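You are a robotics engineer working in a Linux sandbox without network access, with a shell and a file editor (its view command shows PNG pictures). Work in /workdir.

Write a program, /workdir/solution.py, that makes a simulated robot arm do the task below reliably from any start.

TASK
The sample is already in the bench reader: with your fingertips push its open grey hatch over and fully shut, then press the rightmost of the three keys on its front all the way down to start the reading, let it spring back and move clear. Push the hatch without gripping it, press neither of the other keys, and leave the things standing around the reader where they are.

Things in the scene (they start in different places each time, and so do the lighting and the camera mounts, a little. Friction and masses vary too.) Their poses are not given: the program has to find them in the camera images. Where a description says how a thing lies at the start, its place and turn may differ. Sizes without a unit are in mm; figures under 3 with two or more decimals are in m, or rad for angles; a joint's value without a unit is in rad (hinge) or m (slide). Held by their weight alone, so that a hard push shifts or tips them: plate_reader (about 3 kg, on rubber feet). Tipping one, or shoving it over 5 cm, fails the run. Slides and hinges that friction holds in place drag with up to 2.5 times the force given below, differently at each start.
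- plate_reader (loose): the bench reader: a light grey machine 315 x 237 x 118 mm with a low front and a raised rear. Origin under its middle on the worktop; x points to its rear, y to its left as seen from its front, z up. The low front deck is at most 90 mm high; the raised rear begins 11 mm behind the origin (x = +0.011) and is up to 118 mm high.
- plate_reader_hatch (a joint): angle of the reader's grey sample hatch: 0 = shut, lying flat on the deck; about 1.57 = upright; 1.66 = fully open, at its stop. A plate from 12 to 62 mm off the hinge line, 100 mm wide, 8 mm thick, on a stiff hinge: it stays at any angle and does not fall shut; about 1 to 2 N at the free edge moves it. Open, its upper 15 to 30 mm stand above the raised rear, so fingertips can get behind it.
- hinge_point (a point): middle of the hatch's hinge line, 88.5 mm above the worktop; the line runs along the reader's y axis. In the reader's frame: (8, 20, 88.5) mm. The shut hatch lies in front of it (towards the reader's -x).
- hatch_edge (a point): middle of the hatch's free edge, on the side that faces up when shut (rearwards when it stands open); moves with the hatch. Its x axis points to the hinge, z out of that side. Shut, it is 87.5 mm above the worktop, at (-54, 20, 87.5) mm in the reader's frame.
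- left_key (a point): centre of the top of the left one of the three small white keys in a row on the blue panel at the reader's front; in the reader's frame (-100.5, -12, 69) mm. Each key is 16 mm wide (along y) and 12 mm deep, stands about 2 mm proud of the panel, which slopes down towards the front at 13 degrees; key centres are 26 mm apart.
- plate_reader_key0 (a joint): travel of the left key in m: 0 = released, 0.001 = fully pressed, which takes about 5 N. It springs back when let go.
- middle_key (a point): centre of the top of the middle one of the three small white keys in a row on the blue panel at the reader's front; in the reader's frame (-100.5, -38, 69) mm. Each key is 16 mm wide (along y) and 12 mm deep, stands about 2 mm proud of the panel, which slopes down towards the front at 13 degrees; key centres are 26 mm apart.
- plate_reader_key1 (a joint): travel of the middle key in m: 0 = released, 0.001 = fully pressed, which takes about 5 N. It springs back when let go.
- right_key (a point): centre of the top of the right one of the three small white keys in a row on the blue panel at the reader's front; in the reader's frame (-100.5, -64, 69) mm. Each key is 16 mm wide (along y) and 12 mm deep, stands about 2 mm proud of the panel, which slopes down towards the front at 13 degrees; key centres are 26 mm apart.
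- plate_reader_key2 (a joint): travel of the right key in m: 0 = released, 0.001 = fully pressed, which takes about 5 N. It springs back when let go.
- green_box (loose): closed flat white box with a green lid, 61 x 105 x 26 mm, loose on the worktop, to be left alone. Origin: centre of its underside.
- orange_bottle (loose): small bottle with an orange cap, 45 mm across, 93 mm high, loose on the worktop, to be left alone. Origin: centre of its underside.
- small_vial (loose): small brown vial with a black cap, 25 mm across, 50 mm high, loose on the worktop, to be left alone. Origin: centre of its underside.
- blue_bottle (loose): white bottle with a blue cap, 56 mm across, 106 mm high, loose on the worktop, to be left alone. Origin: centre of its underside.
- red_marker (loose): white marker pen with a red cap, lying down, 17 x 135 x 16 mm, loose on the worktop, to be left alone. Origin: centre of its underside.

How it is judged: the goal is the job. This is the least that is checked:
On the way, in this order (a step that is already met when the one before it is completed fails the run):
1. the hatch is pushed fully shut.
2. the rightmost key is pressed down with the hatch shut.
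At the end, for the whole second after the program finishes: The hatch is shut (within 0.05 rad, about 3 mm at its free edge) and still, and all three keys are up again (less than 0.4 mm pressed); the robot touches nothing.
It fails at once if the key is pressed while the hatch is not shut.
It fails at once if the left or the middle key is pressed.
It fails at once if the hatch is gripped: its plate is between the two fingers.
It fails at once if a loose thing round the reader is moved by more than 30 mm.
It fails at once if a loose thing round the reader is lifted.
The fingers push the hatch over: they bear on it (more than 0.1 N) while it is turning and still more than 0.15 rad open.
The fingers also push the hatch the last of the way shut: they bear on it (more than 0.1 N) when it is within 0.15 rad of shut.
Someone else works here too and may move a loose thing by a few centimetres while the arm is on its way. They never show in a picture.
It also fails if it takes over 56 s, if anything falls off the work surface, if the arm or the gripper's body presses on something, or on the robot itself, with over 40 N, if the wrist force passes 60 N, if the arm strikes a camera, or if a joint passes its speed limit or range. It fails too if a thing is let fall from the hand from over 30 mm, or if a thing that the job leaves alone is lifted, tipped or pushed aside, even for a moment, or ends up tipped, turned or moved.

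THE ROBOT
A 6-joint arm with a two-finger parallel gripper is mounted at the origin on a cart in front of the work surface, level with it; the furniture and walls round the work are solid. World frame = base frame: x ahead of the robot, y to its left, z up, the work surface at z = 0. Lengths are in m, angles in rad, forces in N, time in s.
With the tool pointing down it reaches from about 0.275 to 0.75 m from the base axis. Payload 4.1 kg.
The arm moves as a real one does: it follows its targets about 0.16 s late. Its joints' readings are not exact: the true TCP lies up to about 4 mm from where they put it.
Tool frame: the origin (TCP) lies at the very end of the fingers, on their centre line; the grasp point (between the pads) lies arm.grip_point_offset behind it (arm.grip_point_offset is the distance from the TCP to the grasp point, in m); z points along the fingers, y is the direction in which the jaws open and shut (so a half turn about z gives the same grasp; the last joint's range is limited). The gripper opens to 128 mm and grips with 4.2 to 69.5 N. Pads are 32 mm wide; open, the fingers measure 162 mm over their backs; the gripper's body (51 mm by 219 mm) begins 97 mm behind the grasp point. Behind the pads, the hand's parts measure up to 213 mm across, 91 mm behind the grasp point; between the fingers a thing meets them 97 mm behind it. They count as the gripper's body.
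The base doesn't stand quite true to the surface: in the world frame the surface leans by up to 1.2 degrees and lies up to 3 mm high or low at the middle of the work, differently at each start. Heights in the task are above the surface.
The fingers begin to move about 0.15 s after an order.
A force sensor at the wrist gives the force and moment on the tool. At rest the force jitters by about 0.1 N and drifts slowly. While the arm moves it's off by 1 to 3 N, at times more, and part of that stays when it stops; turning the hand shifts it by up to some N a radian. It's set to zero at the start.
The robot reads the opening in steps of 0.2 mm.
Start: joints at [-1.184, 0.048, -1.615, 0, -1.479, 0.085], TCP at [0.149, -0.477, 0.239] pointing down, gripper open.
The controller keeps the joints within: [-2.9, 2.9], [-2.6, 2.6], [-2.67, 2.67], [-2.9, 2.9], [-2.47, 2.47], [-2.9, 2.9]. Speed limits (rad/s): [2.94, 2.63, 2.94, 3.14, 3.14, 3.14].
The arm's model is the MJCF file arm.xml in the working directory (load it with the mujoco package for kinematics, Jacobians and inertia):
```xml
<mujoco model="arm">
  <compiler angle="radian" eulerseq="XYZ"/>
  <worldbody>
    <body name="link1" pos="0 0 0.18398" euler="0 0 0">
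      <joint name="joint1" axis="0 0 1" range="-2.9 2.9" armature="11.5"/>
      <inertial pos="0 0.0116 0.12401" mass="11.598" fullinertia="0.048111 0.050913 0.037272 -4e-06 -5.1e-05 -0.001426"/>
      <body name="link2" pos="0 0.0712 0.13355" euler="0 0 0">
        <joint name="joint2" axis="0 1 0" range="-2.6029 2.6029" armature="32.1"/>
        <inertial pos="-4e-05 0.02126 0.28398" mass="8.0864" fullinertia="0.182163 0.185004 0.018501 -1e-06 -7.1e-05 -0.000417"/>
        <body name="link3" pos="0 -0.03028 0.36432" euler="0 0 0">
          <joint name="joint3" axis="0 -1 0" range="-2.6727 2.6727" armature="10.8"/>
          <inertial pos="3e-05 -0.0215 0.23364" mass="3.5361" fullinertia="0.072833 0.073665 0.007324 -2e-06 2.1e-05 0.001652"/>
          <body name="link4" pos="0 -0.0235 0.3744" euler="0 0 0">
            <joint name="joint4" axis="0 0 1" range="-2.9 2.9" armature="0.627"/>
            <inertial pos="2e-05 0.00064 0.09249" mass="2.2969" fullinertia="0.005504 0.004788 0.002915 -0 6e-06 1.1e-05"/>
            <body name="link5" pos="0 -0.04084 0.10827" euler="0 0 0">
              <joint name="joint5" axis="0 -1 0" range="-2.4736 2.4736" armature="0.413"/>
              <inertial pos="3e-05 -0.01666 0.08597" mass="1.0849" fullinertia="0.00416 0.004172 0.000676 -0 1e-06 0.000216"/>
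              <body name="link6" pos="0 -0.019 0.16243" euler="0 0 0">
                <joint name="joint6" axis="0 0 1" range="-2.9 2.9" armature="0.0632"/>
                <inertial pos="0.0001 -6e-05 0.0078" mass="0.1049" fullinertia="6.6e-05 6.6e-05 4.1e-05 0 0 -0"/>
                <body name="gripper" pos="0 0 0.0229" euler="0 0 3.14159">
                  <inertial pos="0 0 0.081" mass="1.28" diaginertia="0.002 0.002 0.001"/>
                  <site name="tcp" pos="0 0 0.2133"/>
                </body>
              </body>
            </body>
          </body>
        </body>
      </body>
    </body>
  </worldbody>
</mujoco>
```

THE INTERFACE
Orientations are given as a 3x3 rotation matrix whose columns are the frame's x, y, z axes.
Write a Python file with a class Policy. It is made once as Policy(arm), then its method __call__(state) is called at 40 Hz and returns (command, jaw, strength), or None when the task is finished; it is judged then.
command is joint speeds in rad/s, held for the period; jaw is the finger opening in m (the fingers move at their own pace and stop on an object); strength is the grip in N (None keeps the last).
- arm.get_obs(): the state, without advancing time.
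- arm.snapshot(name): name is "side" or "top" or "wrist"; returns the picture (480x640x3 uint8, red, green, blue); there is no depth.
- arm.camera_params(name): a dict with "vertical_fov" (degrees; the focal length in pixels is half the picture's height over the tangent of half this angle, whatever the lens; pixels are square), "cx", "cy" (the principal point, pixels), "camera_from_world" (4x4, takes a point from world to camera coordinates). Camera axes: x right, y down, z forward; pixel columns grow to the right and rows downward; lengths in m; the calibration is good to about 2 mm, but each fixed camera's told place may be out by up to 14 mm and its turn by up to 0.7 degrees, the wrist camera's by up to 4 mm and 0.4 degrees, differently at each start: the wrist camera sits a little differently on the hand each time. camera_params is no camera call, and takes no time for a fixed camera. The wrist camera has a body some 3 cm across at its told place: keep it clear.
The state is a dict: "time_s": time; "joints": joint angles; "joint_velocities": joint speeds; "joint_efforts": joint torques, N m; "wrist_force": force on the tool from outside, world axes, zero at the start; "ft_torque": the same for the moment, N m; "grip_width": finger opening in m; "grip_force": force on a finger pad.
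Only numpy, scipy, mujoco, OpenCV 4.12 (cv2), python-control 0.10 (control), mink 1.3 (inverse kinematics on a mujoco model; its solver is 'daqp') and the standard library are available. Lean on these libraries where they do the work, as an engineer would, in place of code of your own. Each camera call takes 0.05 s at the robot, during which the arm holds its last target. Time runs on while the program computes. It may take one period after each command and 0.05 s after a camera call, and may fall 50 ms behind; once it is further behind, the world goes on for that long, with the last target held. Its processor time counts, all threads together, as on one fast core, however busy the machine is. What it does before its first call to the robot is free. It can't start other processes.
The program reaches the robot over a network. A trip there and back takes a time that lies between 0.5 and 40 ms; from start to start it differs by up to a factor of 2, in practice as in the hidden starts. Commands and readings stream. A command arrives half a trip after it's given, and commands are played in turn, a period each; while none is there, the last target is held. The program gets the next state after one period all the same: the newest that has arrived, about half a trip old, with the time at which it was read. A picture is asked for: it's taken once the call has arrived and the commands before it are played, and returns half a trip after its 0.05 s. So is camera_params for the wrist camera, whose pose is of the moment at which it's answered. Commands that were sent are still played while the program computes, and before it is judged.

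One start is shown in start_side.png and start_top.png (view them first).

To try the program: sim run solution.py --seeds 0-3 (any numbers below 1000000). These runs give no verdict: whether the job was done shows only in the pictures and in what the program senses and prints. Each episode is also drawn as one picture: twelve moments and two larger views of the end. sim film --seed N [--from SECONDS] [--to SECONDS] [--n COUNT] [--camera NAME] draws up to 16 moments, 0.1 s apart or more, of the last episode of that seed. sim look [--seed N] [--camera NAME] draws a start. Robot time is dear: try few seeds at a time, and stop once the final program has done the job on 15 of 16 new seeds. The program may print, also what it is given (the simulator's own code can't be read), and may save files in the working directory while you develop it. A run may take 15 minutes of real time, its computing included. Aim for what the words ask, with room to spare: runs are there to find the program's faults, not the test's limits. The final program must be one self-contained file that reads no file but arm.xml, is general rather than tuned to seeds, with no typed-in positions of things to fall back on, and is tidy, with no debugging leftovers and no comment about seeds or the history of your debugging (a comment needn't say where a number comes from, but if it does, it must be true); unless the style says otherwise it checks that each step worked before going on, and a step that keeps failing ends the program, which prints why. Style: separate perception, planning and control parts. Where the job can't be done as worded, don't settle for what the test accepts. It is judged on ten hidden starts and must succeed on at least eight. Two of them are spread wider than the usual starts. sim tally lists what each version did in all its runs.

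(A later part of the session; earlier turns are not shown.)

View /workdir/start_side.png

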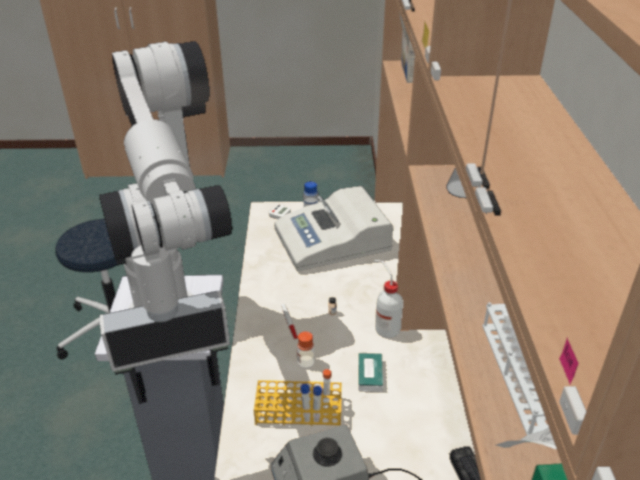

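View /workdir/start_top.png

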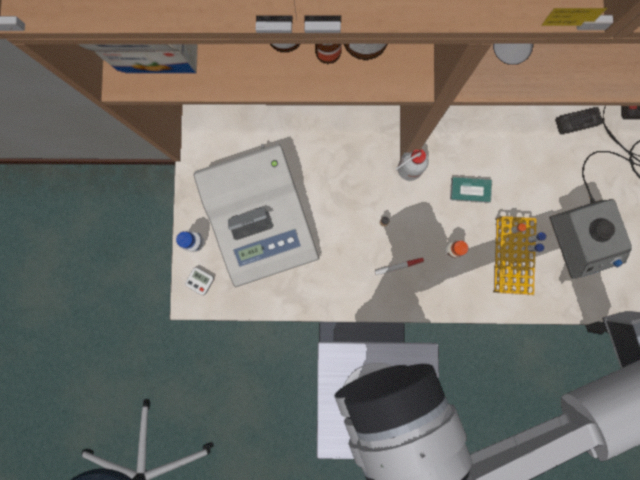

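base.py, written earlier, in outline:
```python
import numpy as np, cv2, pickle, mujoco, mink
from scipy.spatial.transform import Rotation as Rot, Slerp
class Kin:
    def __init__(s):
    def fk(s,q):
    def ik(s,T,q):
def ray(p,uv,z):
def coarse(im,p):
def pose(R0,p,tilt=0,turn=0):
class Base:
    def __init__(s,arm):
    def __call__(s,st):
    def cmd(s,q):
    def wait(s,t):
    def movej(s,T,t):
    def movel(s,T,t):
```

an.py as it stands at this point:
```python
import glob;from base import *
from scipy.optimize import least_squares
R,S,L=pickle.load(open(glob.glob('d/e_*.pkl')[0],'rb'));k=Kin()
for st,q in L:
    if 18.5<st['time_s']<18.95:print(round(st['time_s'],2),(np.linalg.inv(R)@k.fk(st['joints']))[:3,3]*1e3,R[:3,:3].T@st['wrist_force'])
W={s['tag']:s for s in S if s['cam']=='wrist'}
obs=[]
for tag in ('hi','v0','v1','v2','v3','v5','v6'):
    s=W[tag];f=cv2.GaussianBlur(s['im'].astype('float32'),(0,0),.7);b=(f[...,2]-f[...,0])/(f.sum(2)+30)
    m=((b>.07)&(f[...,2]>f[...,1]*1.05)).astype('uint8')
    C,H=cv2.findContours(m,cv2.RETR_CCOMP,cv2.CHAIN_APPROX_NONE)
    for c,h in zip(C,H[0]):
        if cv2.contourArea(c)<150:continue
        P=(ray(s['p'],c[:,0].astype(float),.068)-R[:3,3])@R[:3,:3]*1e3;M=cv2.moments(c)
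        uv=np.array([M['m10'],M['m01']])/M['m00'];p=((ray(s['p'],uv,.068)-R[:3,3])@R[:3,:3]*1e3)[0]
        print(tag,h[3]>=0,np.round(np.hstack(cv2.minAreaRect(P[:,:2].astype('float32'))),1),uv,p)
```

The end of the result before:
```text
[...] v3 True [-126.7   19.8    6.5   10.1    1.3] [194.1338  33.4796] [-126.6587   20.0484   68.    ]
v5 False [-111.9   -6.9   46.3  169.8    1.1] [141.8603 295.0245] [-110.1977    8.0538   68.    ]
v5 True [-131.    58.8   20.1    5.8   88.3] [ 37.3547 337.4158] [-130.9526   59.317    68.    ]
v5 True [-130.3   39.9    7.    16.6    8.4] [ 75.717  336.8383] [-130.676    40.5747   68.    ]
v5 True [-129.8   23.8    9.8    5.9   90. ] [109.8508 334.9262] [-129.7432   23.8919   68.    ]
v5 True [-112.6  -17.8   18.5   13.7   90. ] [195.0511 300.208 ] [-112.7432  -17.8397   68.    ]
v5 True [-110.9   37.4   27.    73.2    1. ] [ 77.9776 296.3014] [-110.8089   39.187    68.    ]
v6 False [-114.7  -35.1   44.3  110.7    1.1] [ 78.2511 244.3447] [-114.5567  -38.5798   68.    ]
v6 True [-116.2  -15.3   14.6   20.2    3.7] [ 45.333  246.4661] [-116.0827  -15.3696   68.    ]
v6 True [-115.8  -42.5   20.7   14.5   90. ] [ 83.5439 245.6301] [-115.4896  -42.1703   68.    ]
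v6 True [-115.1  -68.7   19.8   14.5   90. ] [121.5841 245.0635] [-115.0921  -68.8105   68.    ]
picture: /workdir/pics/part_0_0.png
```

```bash
cd /workdir; cat > an.py <<'E'
import glob;from base import *
from scipy.optimize import least_squares
R,S,L=pickle.load(open(glob.glob('d/e_*.pkl')[0],'rb'));k=Kin()
W={s['tag']:s for s in S if s['cam']=='wrist'}
obs=[]
def loc(s,uv,z=.072):return ((ray(s['p'],uv,z)-R[:3,3])@R[:3,:3]*1e3)
for tag in ('hi','v0','v1','v2','v3','v4','v5','v6'):
    s=W[tag];f=cv2.GaussianBlur(s['im'].astype('float32'),(0,0),.8);b=(f[...,2]-f[...,0])/(f.sum(2)+30)
    m=((b>.05)&(f[...,2]>f[...,1]*1.05)).astype('uint8')
    C,H=cv2.findContours(m,cv2.RETR_CCOMP,cv2.CHAIN_APPROX_NONE)
    for c,h in zip(C,H[0]):
        if cv2.contourArea(c)<150:continue
        M=cv2.moments(c);uv=np.array([M['m10'],M['m01']])/M['m00'];p=loc(s,uv)[0];c=c[:,0].astype(float)
        if h[3]>=0:
            for i,y in enumerate((-20,-46,-72)):
                if np.hypot(p[0]+111,p[1]-y)<9:obs.append((s,'k',i,uv[None]))
        elif abs(p[0]+111)<15 and len(c)>200:
            P=loc(s,c);ok=(c[:,0]>2)&(c[:,1]>2)&~((c[:,1]>272)&(abs(c[:,0]-309)<75))
            sides=[(abs(P[:,0]+90)<7)&(abs(P[:,1]+7)<72),(abs(P[:,0]+132)<7)&(abs(P[:,1]+7)<72),(abs(P[:,1]-77)<8)&(abs(P[:,0]+111)<12),(abs(P[:,1]+92)<8)&(abs(P[:,0]+111)<12)]
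            for i,q in enumerate(sides):
                if (q&ok).sum()>10:obs.append((s,'e',i,c[q&ok][::6]))
    g=(f[...,1]-f[...,2])/(f.sum(2)+30)
    n,l,st,ce=cv2.connectedComponentsWithStats((g>.13).astype('uint8'))
    for i in range(1,n):
        if st[i,4]>150 and loc(s,ce[i],.118)[0,0]>60:obs.append((s,'l',0,ce[i][None]));print(tag,'led',ce[i],st[i],g[l==i].mean())
def X(v):T=np.eye(4);T[:3,:3]=Rot.from_rotvec(v[3:]).as_matrix();T[:3,3]=v[:3];return T
sl=np.radians(13);ex=np.array([np.cos(sl),0,np.sin(sl)]);nn=np.array([-np.sin(sl),0,np.cos(sl)]);K=np.array([-.1005,0,.069])
def res(v,free):
    Tr=R@X(v[:6]);out=[]
    for s,t,i,uv in obs:
        p=s['p'];Tc=np.linalg.inv(Tr)@np.linalg.inv(p['camera_from_world'])@X(v[6:12]);f=240/np.tan(np.radians(p['vertical_fov'])/2)*(1+v[13]*free)
        d=np.c_[(uv[:,0]-p['cx'])/f,(uv[:,1]-p['cy'])/f];d=d*(1+v[12]*(d**2).sum(1))[:,None];d=np.c_[d,np.ones(len(d))]@Tc[:3,:3].T;o=Tc[:3,3]
        if t=='l':
            P=o+d*((v[20]-o[2])/d[:,2])[:,None];out+=list((P[0,:2]-v[18:20])*1e3);continue
        o0=K-nn*(.001 if t=='k' else .002);P=o+d*(((o0-o)@nn)/(d@nn))[:,None]-o0;a=P@ex;y=P[:,1]
        if t=='k':out+=[a[0]*2e3,(y[0]+.012+.026*i)*2e3]
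        else:out+=list(((a if i<2 else y)-v[14+i])*1e3/np.sqrt(len(a))*2)
    return np.r_[out,v[6:9]/.01,v[9:12]/.02,v[13]]
for free in (0,1):
    v=np.zeros(21);v[14:]=[.022,-.022,.085,-.085,.12,-.09,.118]
    r=least_squares(res,v,args=(free,),loss='soft_l1');v=r.x
    print(np.std(r.fun),'reader',v[:6],'cam',v[6:12],'k,f',v[12:14],'panel',v[14:18],'led',v[18:])
    s=W['v0'];p=s['p'];Tc=np.linalg.inv(s['T'])@np.linalg.inv(p['camera_from_world'])@X(v[6:12]);f=240/np.tan(np.radians(p['vertical_fov'])/2)
    for uv in ([266,279.5],[348,279],[144,283],[150,352],[469,281.5]):
        d=Tc[:3,:3]@[(uv[0]-p['cx'])/f,(uv[1]-p['cy'])/f,1];print((Tc[:3,3]-d*Tc[2,3]/d[2])*1e3)
top=[s for s in S if s['cam']=='top'][0];side=[s for s in S if s['cam']=='side'][0]
for n,a,b in (('shelf/divider',(437,94),(419,160)),):
    A=[];B=[]
    for s,uv in((top,a),(side,b)):
        p0,p1=ray(s['p'],np.array(uv,float),0)[0],ray(s['p'],np.array(uv,float),.5)[0];d=(p1-p0)/np.linalg.norm(p1-p0);M=np.eye(3)-np.outer(d,d);A.append(M);B.append(M@p0)
    print(n,np.linalg.lstsq(np.vstack(A),np.hstack(B))[:2])
print(ray(top['p'],np.array([[176,157.],[405,160],[166,317]]),0))
E
python an.py
```

```text
v2 led [620.3679 406.0903] [610 397  22  19 299] 0.18530199
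v3 led [571.8766 245.272 ] [560 234  25  24 397] 0.1860867
v4 led [530.6437 178.1667] [518 165  26  27 480] 0.18776122
0.47422709721267553 reader [-0.0093 -0.0056  0.0053  0.0151  0.0204  0.0023] cam [ 0.0011 -0.0017 -0.0002  0.0045 -0.0052  0.0137] k,f [-0.0032 -0.    ] panel [ 0.0236 -0.0231  0.0836 -0.0835] led [ 0.0915 -0.0872  0.1207]
[ 14.7491 -14.9402   0.    ]
[14.4845 17.5955  0.    ]
[ 13.9891 -63.5274   0.    ]
[-16.0518 -64.0534   0.    ]
[12.7395 65.6217  0.    ]
0.47244117889206566 reader [-0.0093 -0.0058  0.0055  0.013   0.02    0.0024] cam [ 0.0011 -0.0018  0.0023  0.0042 -0.0052  0.0136] k,f [-0.0076 -0.0086] panel [ 0.0236 -0.0231  0.0837 -0.0834] led [ 0.0914 -0.0873  0.1201]
[ 14.9471 -14.6855   0.    ]
[14.6874 17.4431  0.    ]
[ 14.1942 -62.6638   0.    ]
[-15.4749 -63.1846  -0.    ]
[12.9663 64.8694  0.    ]
shelf/divider (array([ 0.6437, -0.0639,  0.4899]), array([0.0001]))
[[ 0.6471  0.5432  0.    ]
 [ 0.6356 -0.0781  0.    ]
 [ 0.2166  0.5616  0.    ]]
```

```bash
cd /workdir; cat > solution.py <<'E'
"""Push the bench reader's hatch shut with the closed fingers, then press its right key.

Perception  finds the reader from its blue panel, and the fingertips in the wrist picture.
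Planning    turns the reader's pose into tool poses and paths.
Control     streams those paths as joint speeds and makes force-limited presses.
Policy      runs the steps and checks each of them.

Lengths are in m, angles in rad, forces in N. Poses are 4x4 matrices.
"""
from dataclasses import dataclass, replace

import cv2
import mink
import mujoco
import numpy as np
from scipy.optimize import least_squares
from scipy.spatial.transform import Rotation, Slerp

cv2.setNumThreads(1)

# The reader, in its own frame. Panel size and lamp were measured in wrist pictures.
HINGE = np.array([0.008, 0.020, 0.0885])
HATCH_TOP = 0.0875
KEYS = np.array([[-0.1005, y, 0.069] for y in (-0.012, -0.038, -0.064)])
KEY_SIZE = np.array([0.012, 0.016])
PANEL_SLOPE = np.radians(13)
PANEL_UPHILL = np.array([np.cos(PANEL_SLOPE), 0, np.sin(PANEL_SLOPE)])
PANEL_NORMAL = np.array([-np.sin(PANEL_SLOPE), 0, np.cos(PANEL_SLOPE)])
PANEL_CENTRE = KEYS[0] * [1, 0, 1] - 0.002 * PANEL_NORMAL
PANEL_SIZE = np.array([0.0467, 0.167])
LAMP = np.array([0.0915, -0.0872, 0.1205])

# Half extents, along tool x and y, of the flat end of the closed fingers.
TIP_X, TIP_Y = 0.0155, 0.0163


class StepFailed(Exception):
    """A step did not work; the message says why."""


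def make_pose(rotation, position):
    pose = np.eye(4)
    pose[:3, :3], pose[:3, 3] = rotation, position
    return pose


def level_pose(x, y, z, yaw):
    return make_pose(Rotation.from_euler("z", yaw).as_matrix(), [x, y, z])


def transform(pose, points):
    return np.asarray(points) @ pose[:3, :3].T + pose[:3, 3]


def shifted(pose, offset):
    return make_pose(pose[:3, :3], pose[:3, 3] + offset)


# ---------------------------------------------------------------- perception

@dataclass
class View:
    """A picture and the pinhole camera that took it."""
    image: np.ndarray
    focal: float
    centre: np.ndarray
    camera_from_world: np.ndarray

    def project(self, points):
        local = transform(self.camera_from_world, points)
        return self.centre + self.focal * local[..., :2] / local[..., 2:]

    def on_plane(self, pixels, frame, point, normal=(0, 0, 1)):
        """Where the pixels' rays meet a plane; plane and result are in the given frame."""
        camera = np.linalg.inv(self.camera_from_world @ frame)
        slopes = (np.atleast_2d(pixels) - self.centre) / self.focal
        rays = np.c_[slopes, np.ones(len(slopes))] @ camera[:3, :3].T
        reach = (point - camera[:3, 3]) @ normal / (rays @ normal)
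        return camera[:3, 3] + rays * reach[:, None]

    def on_panel(self, pixels, reader, lift=0.0):
        """Pixels as (uphill, left) offsets from the panel's centre, `lift` above its face."""
        points = self.on_plane(pixels, reader, PANEL_CENTRE + lift * PANEL_NORMAL, PANEL_NORMAL)
        return np.c_[(points - PANEL_CENTRE) @ PANEL_UPHILL, points[:, 1]]

    def colour_shares(self):
        """Red, green and blue as shares of the brightness, which shadows hardly change."""
        red, green, blue = cv2.split(cv2.GaussianBlur(self.image.astype(np.float32), (0, 0), 0.8))
        total = red + green + blue + 30
        return red / total, green / total, blue / total


def centroid(contour):
    moments = cv2.moments(contour)
    return np.array([moments["m10"], moments["m01"]]) / moments["m00"]


def blue_regions(view):
    """The larger blue regions, each as (outline, holes)."""
    red, green, blue = view.colour_shares()
    mask = ((blue - red > 0.05) & (blue > 1.05 * green)).astype(np.uint8)
    contours, tree = cv2.findContours(mask, cv2.RETR_CCOMP, cv2.CHAIN_APPROX_NONE)
    regions = []
    for index, outline in enumerate(contours):
        if tree[0, index, 3] < 0 and cv2.contourArea(outline) > 150:
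            holes = [contours[i] for i in np.flatnonzero(tree[0, :, 3] == index)]
            regions.append((outline, [hole for hole in holes if cv2.contourArea(hole) > 4]))
    return regions


def find_panel(view):
    """The blue region most like the panel, as (rough reader pose, outline, holes)."""
    best, best_error = None, 0.03
    for outline, holes in blue_regions(view):
        points = view.on_plane(cv2.convexHull(outline)[:, 0], np.eye(4), PANEL_CENTRE)
        centre, size, degrees = cv2.minAreaRect(1000 * points[:, :2].astype(np.float32))
        error = np.abs(np.sort(size) / 1000 - PANEL_SIZE).sum()
        if holes and error < best_error:
            degrees += 90 * (size[0] > size[1])
            yaw = np.radians((degrees + 90) % 180 - 90)  # the front is the side facing the robot
            reader = level_pose(centre[0] / 1000, centre[1] / 1000, 0, yaw)
            reader = reader @ level_pose(-PANEL_CENTRE[0], 0, 0, 0)
            best, best_error = (reader, outline, holes), error
    if best is None:
        raise StepFailed("the reader's blue panel is not in view")
    return best


def key_pixels(view, reader, holes):
    """Centres of the key-shaped holes, from left to right."""
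    found = []
    for hole in holes:
        shape = view.on_panel(hole[:, 0], reader)
        filled = cv2.contourArea(shape.astype(np.float32)) / KEY_SIZE.prod()
        if 0.8 < filled < 1.8 and np.all(np.abs(np.ptp(shape, axis=0) - KEY_SIZE - 0.002) < 0.005):
            found.append((-shape[:, 1].mean(), *centroid(hole)))
    return np.array(sorted(found)).reshape(-1, 3)[:, 1:]


def fit_reader(view):
    """The reader's pose from the panel's outline and its three keys in a wrist picture."""
    rough, outline, holes = find_panel(view)
    keys = key_pixels(view, rough, holes)
    if len(keys) != len(KEYS):
        raise StepFailed(f"{len(keys)} keys are in view instead of three")
    outline = outline[::3, 0]

    def misfit(correction):
        reader = rough @ level_pose(*correction)
        edge = (np.abs(view.on_panel(outline, reader)) - PANEL_SIZE / 2).max(axis=1)
        key = view.on_panel(keys, reader, lift=0.001) - KEYS[:, :2] * [0, 1]
        return 1000 * np.r_[edge, 3 * key.ravel()]

    fit = least_squares(misfit, np.zeros(4), loss="cauchy", x_scale=[1, 1, 3, 15], max_nfev=25)
    edge_mm, key_mm = np.abs(fit.fun[:len(outline)]), np.abs(fit.fun[len(outline):]) / 3
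    if np.percentile(edge_mm, 80) > 1.2 or key_mm.max() > 2.5 or abs(fit.x[2]) > 0.025:
        raise StepFailed("the panel in the wrist picture does not fit the reader's")
    return rough @ level_pose(*fit.x)


def left_key_offset(view, reader):
    """How far (uphill, left) the leftmost key in view is from where the left key should be."""
    keys = key_pixels(view, reader, [hole for _, holes in blue_regions(view) for hole in holes])
    if not len(keys):
        raise StepFailed("no key is in view beside the fingers")
    return view.on_panel(keys[0], reader, lift=0.001)[0] - [0, KEYS[0, 1]]


def lamp_offset(view, reader):
    """How far the green lamp on the reader's rear is from where it should be."""
    red, green, blue = view.colour_shares()
    mask = ((green - blue > 0.12) & (green > red)).astype(np.uint8)
    _, _, stats, centres = cv2.connectedComponentsWithStats(mask)
    centres = centres[1:][stats[1:, cv2.CC_STAT_AREA] > 100]
    if not len(centres):
        raise StepFailed("the reader's lamp is not in view")
    return np.linalg.norm(view.on_plane(centres, reader, LAMP) - LAMP, axis=1).min()


def fingertip_shift(view, tool):
    """The shift, in camera axes, that puts the closed fingers where the picture shows them."""
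    search, back = 20, -0.02
    corners = transform(tool, [[TIP_X, -TIP_Y, back], [TIP_X, -TIP_Y, 0],
                               [TIP_X, TIP_Y, 0], [TIP_X, TIP_Y, back]])
    pixels = view.project(corners)
    low = np.floor(pixels.min(axis=0)).astype(int) - 4
    size = np.ceil(pixels.max(axis=0)).astype(int) - low + [5, 0]
    shape = np.zeros(size[::-1], np.float32)
    cv2.fillConvexPoly(shape, np.round(16 * (pixels - low)).astype(np.int32), 1, shift=4)
    rim = (cv2.blur(shape, (5, 5)) - shape)[:-4]  # positive just outside, negative just inside
    start, end = low - search, low + size + search
    grey = cv2.cvtColor(view.image, cv2.COLOR_RGB2GRAY)[start[1]:end[1] - 4, start[0]:end[0]]
    score = cv2.matchTemplate(np.log(grey.astype(np.float32) + 10), rim, cv2.TM_CCORR)
    _, contrast, _, peak = cv2.minMaxLoc(score / rim[rim > 0].sum())
    shift = np.array(peak) - search
    if contrast < 0.15 or np.abs(shift).max() == search:
        raise StepFailed("the fingertips cannot be made out in the wrist picture")
    depth = transform(view.camera_from_world, corners[1])[2]
    return np.r_[shift * depth / view.focal, 0]


class Perception:
    """Takes the pictures. The arm must be at rest for those from the wrist."""

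    def __init__(self, arm):
        self.arm = arm
        self.wrist_shift = None

    def view(self, name):
        image, params = self.arm.snapshot(name), self.arm.camera_params(name)
        focal = image.shape[0] / 2 / np.tan(np.radians(params["vertical_fov"]) / 2)
        return View(image, focal, np.array([params["cx"], params["cy"]]),
                    np.array(params["camera_from_world"]))

    def wrist_view(self, tool):
        """A wrist picture, its camera pose corrected against the fingertips."""
        view = self.view("wrist")
        if self.wrist_shift is None:
            self.wrist_shift = fingertip_shift(view, tool)
        return replace(view, camera_from_world=shifted(view.camera_from_world, self.wrist_shift))

    def rough_reader(self):
        """The reader's pose to a few cm, from whichever fixed camera sees the panel."""
        try:
            return find_panel(self.view("top"))[0]
        except StepFailed:
            return find_panel(self.view("side"))[0]


# ------------------------------------------------------------------ planning

class Plan:
    """Tool poses for a given pose of the reader.

    The hand leans a little towards the robot, with the camera to the rear. The front
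    edge of the fingertips is then lowest and pushes the hatch. The panel slopes more
    than the hand leans, so there the rear edge leads; a slight roll makes it the rear
    left corner. That corner presses the key, and the rest of the fingertips, which are
    wider than the key spacing, stays clear of the panel and of the middle key.
    """
    LEAN, KEY_ROLL = np.radians(8), np.radians(-3)
    FRONT_EDGE, KEY_CORNER = (-TIP_X, 0, 0), (TIP_X, -TIP_Y, 0)
    PUSH_RADIUS = 0.048
    BEHIND_HATCH = 0.032
    OVER_HATCH = 0.180
    STANDOFF = 0.010

    def __init__(self, reader):
        self.reader = reader

    def _tool(self, place, tip_point=(0, 0, 0), roll=0.0):
        """The tool pose that puts a point of the fingertips at a place on the reader."""
        rotation = Rotation.from_euler("YX", [-self.LEAN, np.pi + roll]).as_matrix()
        return self.reader @ make_pose(rotation, place - rotation @ tip_point)

    def _on_arc(self, angle):
        return HINGE + self.PUSH_RADIUS * np.array([-np.cos(angle), 0, np.sin(angle)])

    def direction(self, in_reader):
        return self.reader[:3, :3] @ in_reader

    def look(self):
        """Panel and hatch are both in the wrist picture, clear of the fingers."""
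        return self._tool(np.array([-0.140, 0, 0.220]))

    def over_hatch(self):
        return self._tool(np.array([self.BEHIND_HATCH, HINGE[1], self.OVER_HATCH]), self.FRONT_EDGE)

    def hatch_sweep(self):
        """From behind the open hatch, level over the raised rear, then round the hinge."""
        last = np.arcsin((HATCH_TOP + self.STANDOFF - HINGE[2]) / self.PUSH_RADIUS)
        arc = [self._on_arc(angle) for angle in np.linspace(1.2, last, 16)]
        start = np.array([self.BEHIND_HATCH, HINGE[1], arc[0][2]])
        return [self._tool(place, self.FRONT_EDGE) for place in [start] + arc]

    def over_key(self, offset=(0, 0), height=STANDOFF):
        """Above the right key; `offset` is a correction (uphill, left) along the panel."""
        place = (KEYS[2] + (0.003 + offset[0]) * PANEL_UPHILL + [0, 0.005 + offset[1], 0]
                 + height * PANEL_NORMAL)
        return self._tool(place, self.KEY_CORNER, self.KEY_ROLL)

    def clear_of_reader(self, tool):
        """Straight up from a tool pose to above the open hatch."""
        return shifted(tool, [0, 0, max(0, self.reader[2, 3] + self.OVER_HATCH - tool[2, 3])])


# ------------------------------------------------------------------- control

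class Control:
    """Motions are generators that yield one joint speed command per period."""
    PERIOD = 0.025
    MAX_JOINT_SPEED = 1.8
    COLLISION_FORCE = 18.0
    CREEP_SPEED = 0.006

    def __init__(self):
        model = mujoco.MjModel.from_xml_path("arm.xml")
        self.kinematics = mink.Configuration(model)
        self.task = mink.FrameTask("tcp", "site", position_cost=1.0, orientation_cost=0.3)
        self.limits = [mink.ConfigurationLimit(model)]
        self.state = self.target = None

    def update(self, state):
        self.state = state
        if self.target is None:
            self.target = np.array(state["joints"])

    def forward(self, joints):
        self.kinematics.update(joints)
        return self.kinematics.get_transform_frame_to_world("tcp", "site").as_matrix()

    def inverse(self, pose, guess):
        self.kinematics.update(guess)
        self.task.set_target(mink.SE3.from_matrix(pose))
        for _ in range(50):
            if np.linalg.norm(self.task.compute_error(self.kinematics)) < 1e-5:
                return self.kinematics.q.copy()
            step = mink.solve_ik(self.kinematics, [self.task], 1.0, "daqp", 1e-6, limits=self.limits)
            self.kinematics.integrate_inplace(step, 1.0)
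        raise StepFailed("the pose is out of the arm's reach")

    def tool(self):
        return self.forward(self.state["joints"])

    def _step(self, joints):
        speed = (joints - self.target) / self.PERIOD
        speed /= max(1, np.abs(speed).max() / self.MAX_JOINT_SPEED)
        self.target = self.target + speed * self.PERIOD
        return speed

    def _profile(self, duration):
        """Minimum-jerk progress from 0 to 1, one value per period."""
        u = np.linspace(0, 1, int(np.ceil(duration / self.PERIOD)) + 1)[1:]
        return np.clip(u ** 3 * (10 - 15 * u + 6 * u ** 2), 0, 1)

    def _stream(self, joint_path, guarded=True):
        """Follow joint targets; on a collision go back to where the arm was just before."""
        trail = [self.target]
        for joints in joint_path:
            if guarded and np.linalg.norm(self.state["wrist_force"]) > self.COLLISION_FORCE:
                retreat = trail[max(0, len(trail) - 14)]
                for progress in np.linspace(self.target, retreat, 6)[1:]:
                    yield self._step(progress)
                yield from self.hold(0.4)
                raise StepFailed("the hand ran into something")
            yield self._step(joints)
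            trail.append(self.target)

    def hold(self, duration):
        """Stay put; returns the mean wrist force meanwhile."""
        forces = []
        for _ in range(round(duration / self.PERIOD)):
            yield np.zeros(6)
            forces.append(self.state["wrist_force"])
        return np.mean(forces, axis=0)

    def settle(self):
        """Wait for the arm to catch up with its target; returns the wrist force at rest."""
        yield from self.hold(0.35)
        return (yield from self.hold(0.15))

    def swing(self, pose):
        """Move in joint space, for the long way round from the start."""
        start, guess = self.target, self.target.copy()
        guess[0] = np.arctan2(pose[1, 3], pose[0, 3])
        travel = self.inverse(pose, guess) - start
        duration = max(1.0, np.abs(travel).max() / 0.6)
        yield from self._stream(start + u * travel for u in self._profile(duration))

    def move(self, poses, speed, guarded=True):
        """Move the TCP along straight lines through the poses, at about this mean speed."""
        poses = np.array([self.forward(self.target), *poses])
        places = poses[:, :3, 3]
        along = np.r_[0, np.cumsum(np.linalg.norm(np.diff(places, axis=0), axis=1) + 1e-6)]
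        turn = Slerp(along, Rotation.from_matrix(poses[:, :3, :3]))
        stations = along[-1] * self._profile(max(0.6, along[-1] / speed))
        path = zip(turn(stations).as_matrix(),
                   np.transpose([np.interp(stations, along, axis) for axis in places.T]))
        yield from self._stream((self.inverse(make_pose(*p), self.target) for p in path), guarded)

    def press(self, direction, force, max_travel, rest_force):
        """Creep along a direction until it pushes back with `force`, slowing as that builds up.

        Returns the measured (travel, force) of every period.
        """
        start, origin = self.forward(self.target), self.tool()[:3, 3]
        travel, periods_loaded, record = 0.0, 0, []
        while periods_loaded < 10:
            load = (rest_force - self.state["wrist_force"]) @ direction
            record.append(((self.tool()[:3, 3] - origin) @ direction, load))
            periods_loaded = periods_loaded + 1 if load > force else 0
            if travel > max_travel:
                raise StepFailed("the fingertips met nothing firm")
            if load < force:
                travel += self.PERIOD * self.CREEP_SPEED * np.clip(1 - load / force, 0.25, 1)
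            yield self._step(self.inverse(shifted(start, travel * direction), self.target))
        return np.array(record)


# ---------------------------------------------------------------------- task

class Policy:
    ATTEMPTS = 3
    JAW_SHUT, GRIP = 0.0, 30.0
    HATCH_FORCE, KEY_FORCE = 12.0, 10.0
    HEIGHT_TOLERANCE = 0.007
    FREE_SPEED, NEAR_SPEED = 0.12, 0.05

    def __init__(self, arm):
        self.perception = Perception(arm)
        self.control = Control()
        self.plan = None
        self.job = self._run()

    def __call__(self, state):
        self.control.update(state)
        speeds = next(self.job, None)
        return None if speeds is None else (speeds, self.JAW_SHUT, self.GRIP)

    def _run(self):
        try:
            yield from self._attempt("reach the reader", self._reach_reader)
            yield from self._attempt("shut the hatch", self._shut_hatch)
            yield from self._attempt("press the right key", self._press_key)
            yield from self._attempt("move clear", self._look)
            print("Done: the hatch is shut and the right key was pressed.")
        except StepFailed as failure:
            print(f"Stopped: {failure}.")

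    def _attempt(self, name, step):
        for attempt in range(1, self.ATTEMPTS + 1):
            try:
                return (yield from step())
            except StepFailed as failure:
                print(f"Attempt {attempt} to {name} failed: {failure}.")
                yield from self._lift()
        raise StepFailed(f"could not {name} in {self.ATTEMPTS} attempts")

    def _lift(self):
        if self.plan is not None:
            clear = self.plan.clear_of_reader(self.control.forward(self.control.target))
            yield from self.control.move([clear], self.FREE_SPEED, guarded=False)

    def _wrist_view(self):
        return self.perception.wrist_view(self.control.tool())

    def _reach_reader(self):
        self.plan = Plan(self.perception.rough_reader())
        yield from self.control.swing(self.plan.look())
        yield from self.control.settle()
        if self.control.state["grip_width"] > 0.003:
            raise StepFailed("the fingers did not close")

    def _look(self):
        """Measure the reader afresh, since someone may have moved it; returns the picture."""
        yield from self.control.move([self.plan.look()], self.FREE_SPEED)
        yield from self.control.settle()
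        view = self._wrist_view()
        try:
            self.plan = Plan(fit_reader(view))
        except StepFailed:
            self.plan = Plan(self.perception.rough_reader())
            raise
        return view

    def _check_reader_in_place(self):
        offset = lamp_offset(self._wrist_view(), self.plan.reader)
        if offset > 0.008:
            raise StepFailed(f"the reader is {1000 * offset:.0f} mm from where it was seen")

    def _check_height(self, record, what):
        error = self.plan.STANDOFF - record[-1, 0]
        if abs(error) > self.HEIGHT_TOLERANCE:
            raise StepFailed(f"the fingertips stopped {1000 * error:+.0f} mm from {what}")

    def _shut_hatch(self):
        control = self.control
        yield from self._look()
        sweep = self.plan.hatch_sweep()
        for pose, speed in ((self.plan.over_hatch(), self.FREE_SPEED), (sweep[0], self.NEAR_SPEED)):
            yield from control.move([pose], speed)
            rest_force = yield from control.settle()
            self._check_reader_in_place()
        yield from control.move(sweep[1:], 0.035)
        yield from control.settle()
        record = yield from control.press(self.plan.direction([0, 0, -1]), self.HATCH_FORCE,
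                                          2 * self.plan.STANDOFF, rest_force)
        self._check_height(record, "the shut hatch's height")
        yield from self._lift()

    def _press_key(self):
        control = self.control
        yield from self._look()
        yield from control.move([self.plan.over_key(height=0.05), self.plan.over_key()], 0.08)
        yield from control.settle()
        offset = left_key_offset(self._wrist_view(), self.plan.reader)
        if np.linalg.norm(offset) > 0.005:
            raise StepFailed("the keys are not where they were seen")
        yield from control.move([self.plan.over_key(offset)], self.NEAR_SPEED)
        rest_force = yield from control.settle()
        record = yield from control.press(self.plan.direction(-PANEL_NORMAL), self.KEY_FORCE,
                                          2 * self.plan.STANDOFF, rest_force)
        self._check_height(record, "the key's height")
        yield from self._lift()
E
cat > wrap.py <<'E'

import pickle,time
np.set_printoptions(precision=4,suppress=True,linewidth=150)
_P=Policy; DBG=dict(views=[],log=[],press=[],ev=[])
def _spy(name,show=lambda r:r):
    f=globals()[name]
    def g(*a,**k):
        r=f(*a,**k);print(f"  {DBG['log'][-1][0]['time_s']:.1f}",name,show(r));DBG['ev'].append((name,len(DBG['views'])-1,r));return r
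    globals()[name]=g
_spy('fit_reader',lambda T:np.r_[T[:3,3]*1e3,np.degrees(np.arctan2(T[1,0],T[0,0]))].round(1))
for n in ('lamp_offset','left_key_offset','fingertip_shift'):_spy(n,lambda r:np.round(r*1e3,1))
for n in ('hatch_shade','hatch_outline_error','key_stroke'):
    if n in globals():_spy(n)
_v=Perception.view
def _view(s,n):
    v=_v(s,n);DBG['views'].append((n,dict(v.__dict__),len(DBG['log'])));return v
Perception.view=_view
_pr=Control.press
def _press(s,*a,**k):
    r=yield from _pr(s,*a,**k);DBG['press'].append(r);print('  press end mm',round(r[-1,0]*1e3,2),'start F',r[0,1].round(1),'peak',r[:,1].max().round(1));return r
Control.press=_press
class Policy(_P):
    def __call__(s,st):
        DBG['log'].append((st,None if s.control.target is None else s.control.target.copy()))
        r=super().__call__(st)
        if r is None:
            n=int(DBG['views'][0][1]['focal']*1000);print('  id',n);pickle.dump(DBG,open(f'd/r_{n}.pkl','wb'))
        return r
E
cat > off.py <<'E'
import glob,pickle,time;from solution import *
np.set_printoptions(precision=4,suppress=True,linewidth=150)
R,S,L=pickle.load(open(glob.glob('d/e_*.pkl')[0],'rb'))
def V(s):p=s['p'];return View(s['im'],240/np.tan(np.radians(p['vertical_fov'])/2),np.array([p['cx'],p['cy']]),p['camera_from_world'])
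sh=lambda T:np.r_[T[:3,3]*1e3,np.degrees(np.arctan2(T[1,0],T[0,0]))].round(1)
for s in S:
    v=V(s)
    try:
        t=time.process_time()
        if s['cam']!='wrist':print(s['tag'],s['cam'],sh(find_panel(v)[0]));continue
        if s['tag'][0]=='v':print(s['tag'],fingertip_shift(v,s['T']))
        if s['tag']=='v4':print(lamp_offset(v,rd))
        if s['tag']=='v5':print(left_key_offset(v,rd))
        rd=fit_reader(v);print(s['tag'],sh(rd),time.process_time()-t)
    except StepFailed as e:print(s['tag'],s['cam'],e)
c=Control();q0=np.array([-1.184, 0.048, -1.615, 0, -1.479, 0.085])
for r in ((.48,.24,0,.27),(.42,.38,0,.8),(.56,.15,0,-.1),(.38,.12,0,.9),(.56,.4,0,.1)):
    c.target=q0;c.state=dict(wrist_force=np.zeros(3));P=Plan(level_pose(*r));pp=[]
    for _ in c.swing(P.look()):pp.append(c.forward(c.target)[:3,3])
    pp=np.array(pp);print(len(pp),pp[:,2].min(),pp[:,0].max(),c.target,c.inverse(P.over_key(),c.target))
E
python off.py
```

```text
start side the reader's blue panel is not in view
start wrist the reader's blue panel is not in view
start top [484.6 234.4   0.   15.3]
hi [474.3 231.4   7.9  16.5] 0.015579220000000005
hi top the reader's blue panel is not in view
hi side [467.6 238.9   0.   15.9]
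v0 [0.0012 0.0048 0.    ]
v0 [474.7 231.8   8.6  16.5] 0.016654930000000068
v0 side the reader's blue panel is not in view
v1 [0.0012 0.0048 0.    ]
v1 [474.7 231.6   8.1  16.4] 0.011366910000000008
v1 side the reader's blue panel is not in view
v2 [0.0012 0.0048 0.    ]
v2 wrist the reader's blue panel is not in view
v2 side the reader's blue panel is not in view
v3 [0.0012 0.0048 0.    ]
v3 wrist the reader's blue panel is not in view
v3 side the reader's blue panel is not in view
v4 [0.0016 0.0048 0.    ]
0.002139112460205774
v4 wrist the reader's blue panel is not in view
v4 side the reader's blue panel is not in view
v5 [0.0012 0.0048 0.    ]
[-0.0008 -0.0006]
v5 wrist 1 keys are in view instead of three
v5 side the reader's blue panel is not in view
v6 [0.0016 0.0048 0.    ]
v6 wrist the reader's blue panel is not in view
v6 side the reader's blue panel is not in view
end top [483.1 239.8   0.   15.2]
126 0.21999723271712288 0.4315324828600396 [ 0.6946 -0.3846 -2.0467 -0.0588 -1.3525  0.4337] [ 0.5239 -0.2285 -2.2391 -0.1011 -1.0111  0.3062]
134 0.21999993431115863 0.4538308619899502 [ 0.8159 -0.3096 -1.984  -0.0023 -1.3276  0.0163] [ 0.6782 -0.0904 -2.1121 -0.0424 -0.9754 -0.0969]
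115 0.22000000002861453 0.46287073797627254 [ 0.5392 -0.217  -1.92   -0.0857 -1.3271  0.6552] [ 0.3901 -0.1019 -2.1336 -0.1318 -1.015   0.5581]
82 0.22000000375941606 0.3258163969011382 [ 0.0347 -0.6671 -2.2019  0.1063 -1.5162 -0.8663] [-0.0169 -0.3591 -2.315   0.0901 -1.0606 -0.9523]
138 0.22000016408393977 0.5457887373997299 [ 0.8854  0.1307 -1.5857 -0.1016 -1.3274  0.8051] [ 0.7748  0.2051 -1.8154 -0.1478 -1.0493  0.7476]
```

```bash
cd /workdir; cat solution.py wrap.py > dbg.py; sim run dbg.py --seeds 0-1; cat > an2.py <<'E'
import glob,pickle;from solution import *
R,S,L=pickle.load(open(glob.glob('d/e_*.pkl')[0],'rb'));o=[]
for s in [s for s in S if s['cam']=='side'][:6]:
    r,g,b=View(s['im'],0,0,0).colour_shares();m=((b-r>.05)&(b>1.05*g))
    o.append(np.vstack([s['im'][210:280,270:340,::-1],np.dstack([np.clip((b-r)*1000+50,0,255)]*2+[m*255])[210:280,270:340].astype('uint8')]))
cv2.imwrite('m.png',cv2.resize(np.hstack(o),None,fx=4,fy=4,interpolation=0))
E
python an2.py
```

View /workdir/m.png

```text
seed 0: ran (27.17 s)
  peaks (forces smoothed over 0.04 s; joint_speed as a share of its limit): {'wrist_N': 16.21, 'joint_speed': 0.38}
  printed:
      4.8 fingertip_shift [1.2 4.8 0. ]
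      4.8 fit_reader [478.6 234.    8.   16.4]
      6.9 lamp_offset 1.8
      8.4 lamp_offset 1.9
      press end mm 12.99 start F 0.8 peak 14.0
      16.8 fit_reader [478.9 234.    8.4  16.4]
      19.5 left_key_offset [-0.4 -0.7]
      press end mm 14.74 start F 0.1 peak 16.1
      25.8 fit_reader [478.4 233.9   7.8  16.4]
    Done: the hatch is shut and the right key was pressed.
      id 534304
seed 1: ran (10.0 s)
  peaks (forces smoothed over 0.04 s; joint_speed as a share of its limit): {'wrist_N': 0.86, 'joint_speed': 0.38}
  printed:
      4.4 fingertip_shift [-2.8  4.   0. ]
    Attempt 1 to shut the hatch failed: 1 keys are in view instead of three.
    Attempt 2 to shut the hatch failed: 2 keys are in view instead of three.
    Attempt 3 to shut the hatch failed: 2 keys are in view instead of three.
    Stopped: could not shut the hatch in 3 attempts.
      id 534304
seed 0 drawn, picture: /workdir/pics/film_4_0.png
seed 1 drawn, picture: /workdir/pics/film_4_1.png
2 run
```

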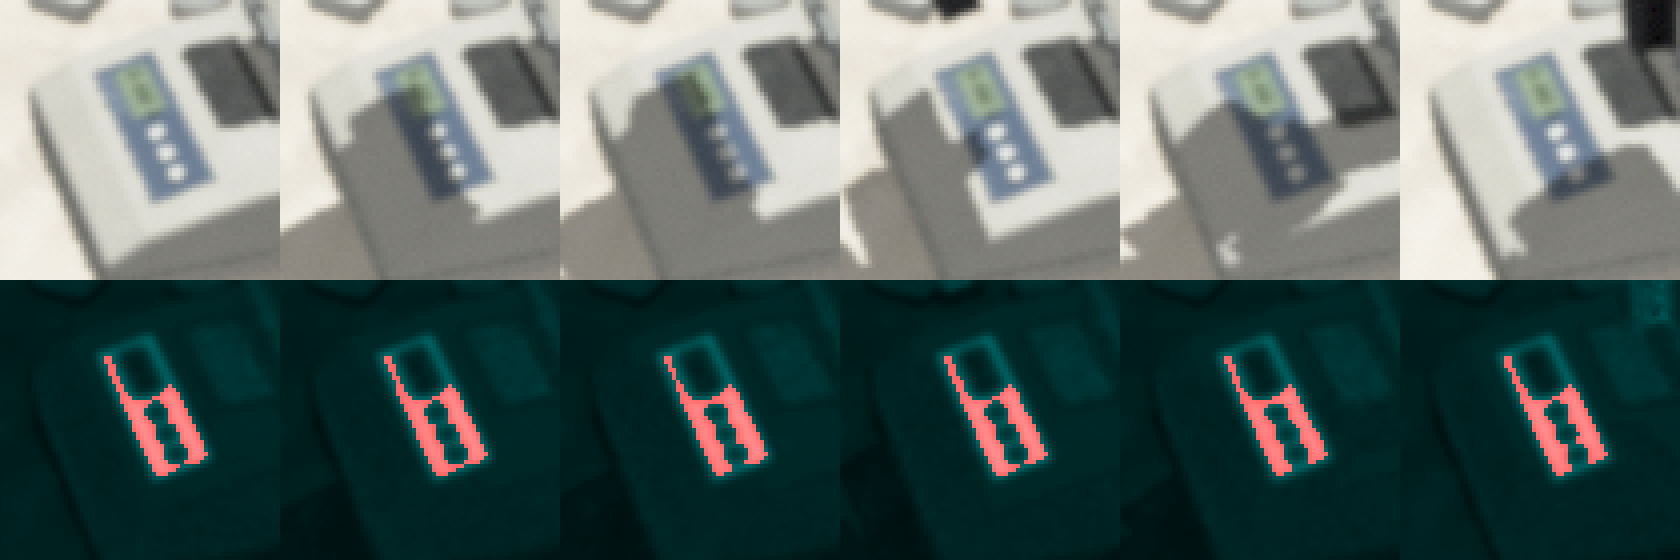

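```bash
cd /workdir; sed -i "s/n=int(DBG\['views'\]\[0\]\[1\]\['focal'\]\*1000)/n=int(abs(DBG['views'][0][1]['camera_from_world'][:3,3]).sum()*1e6)%100000/" wrap.py; mv d/r_534304.pkl d/r_1.pkl; cat > an2.py <<'E'
import glob,pickle;from solution import *
D=pickle.load(open('d/r_1.pkl','rb'));o=[]
for n,v,i in D['views']:
    if n!='wrist':continue
    v=View(**v);r,g,b=v.colour_shares();m=((b-r>.05)&(b>1.05*g))
    o.append(np.vstack([v.image[:320,:,::-1],np.dstack([np.clip((b-r)*1000+50,0,255)]*2+[m*255])[120:320].astype('uint8')]))
    rd,ou,ho=find_panel(v)
    for h in ho:
        s=v.on_panel(h[:,0],rd);print(np.ptp(s,axis=0).round(4),cv2.contourArea(s.astype('float32'))/KEY_SIZE.prod())
cv2.imwrite('m.png',cv2.resize(np.hstack(o[:2]),None,fx=1.5,fy=1.5,interpolation=0))
E
python an2.py
```

View /workdir/m.png

View /workdir/pics/film_4_0.png

```text
[0.0023 0.0022] 0.015227810417612538
[0.0023 0.0022] 0.01931183762579093
[0.0046 0.015 ] 0.2640525865456691
[0.0067 0.0159] 0.3081467285184661
[0.003  0.0028] 0.03022227188799985
[0.0053 0.0056] 0.10336933780126865
[0.0147 0.0182] 1.2322420492247061
[0.0147 0.0182] 1.2500101156632095
[0.0146 0.0183] 1.237273616512969
[0.0285 0.0701] 9.40890553527947
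Traceback (most recent call last):
  File "/workdir/an2.py", line 7, in <module>
    rd,ou,ho=find_panel(v)
             ~~~~~~~~~~^^^
  File "/workdir/solution.py", line 125, in find_panel
    raise StepFailed("the reader's blue panel is not in view")
solution.StepFailed: the reader's blue panel is not in view
```

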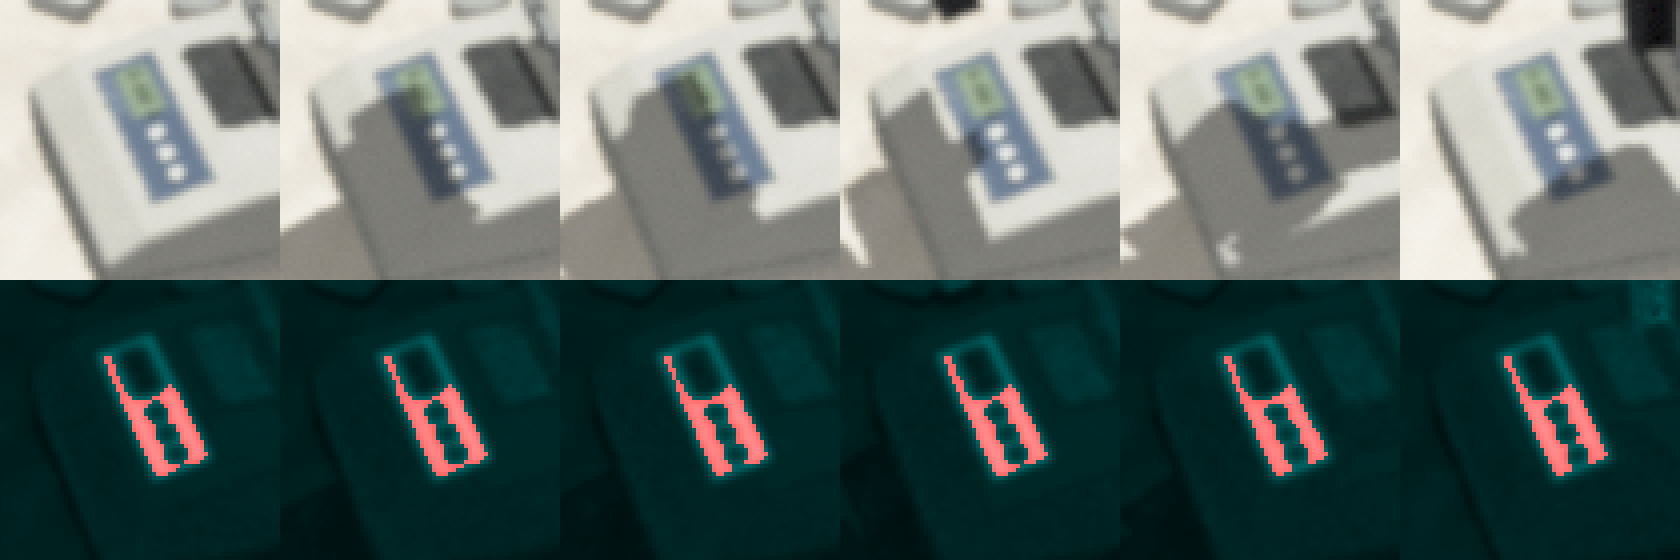

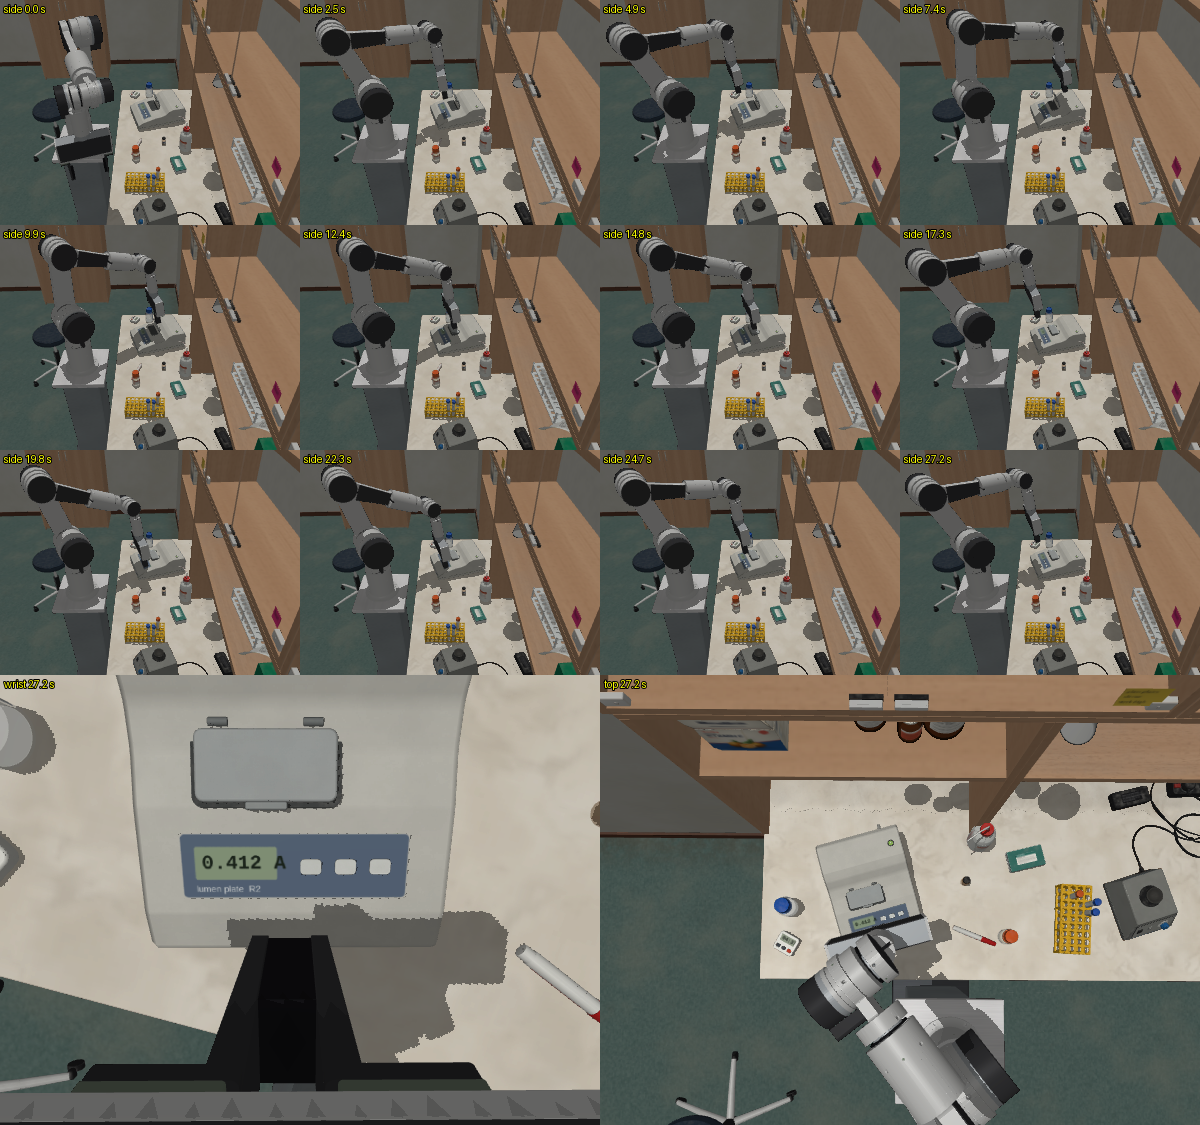

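```bash
cd /workdir; mv d/r_1.pkl d/r_0.pkl; cat > plot.py <<'E'
import sys,pickle,cv2,numpy as np
rows=[]
for f in sys.argv[1:]:
    D=pickle.load(open(f,'rb'));row=[]
    for r in D['press'][:2]:
        im=np.full((240,400,3),255,'uint8');e=r[-1,0]*1e3
        for x in range(6):cv2.line(im,(380-x*70,0),(380-x*70,240),(220,)*3)
        for y in range(0,20,5):cv2.line(im,(0,220-y*11),(400,220-y*11),(220,)*3)
        for a,b in r:cv2.circle(im,(int(380+(a*1e3-e)*70),int(220-b*11)),2,(200,0,0),-1)
        cv2.putText(im,f,(5,15),0,.5,0);row.append(im)
    if len(row)==2:rows.append(np.hstack(row))
if len(rows)>1:
    if len(rows)%2:rows.append(rows[0]*0)
    rows=[np.hstack(rows[i:i+2]) for i in range(0,len(rows),2)]
cv2.imwrite('m2.png',np.vstack(rows))
E
python plot.py d/r_0.pkl
```

View /workdir/m2.png

View /workdir/pics/film_4_1.png

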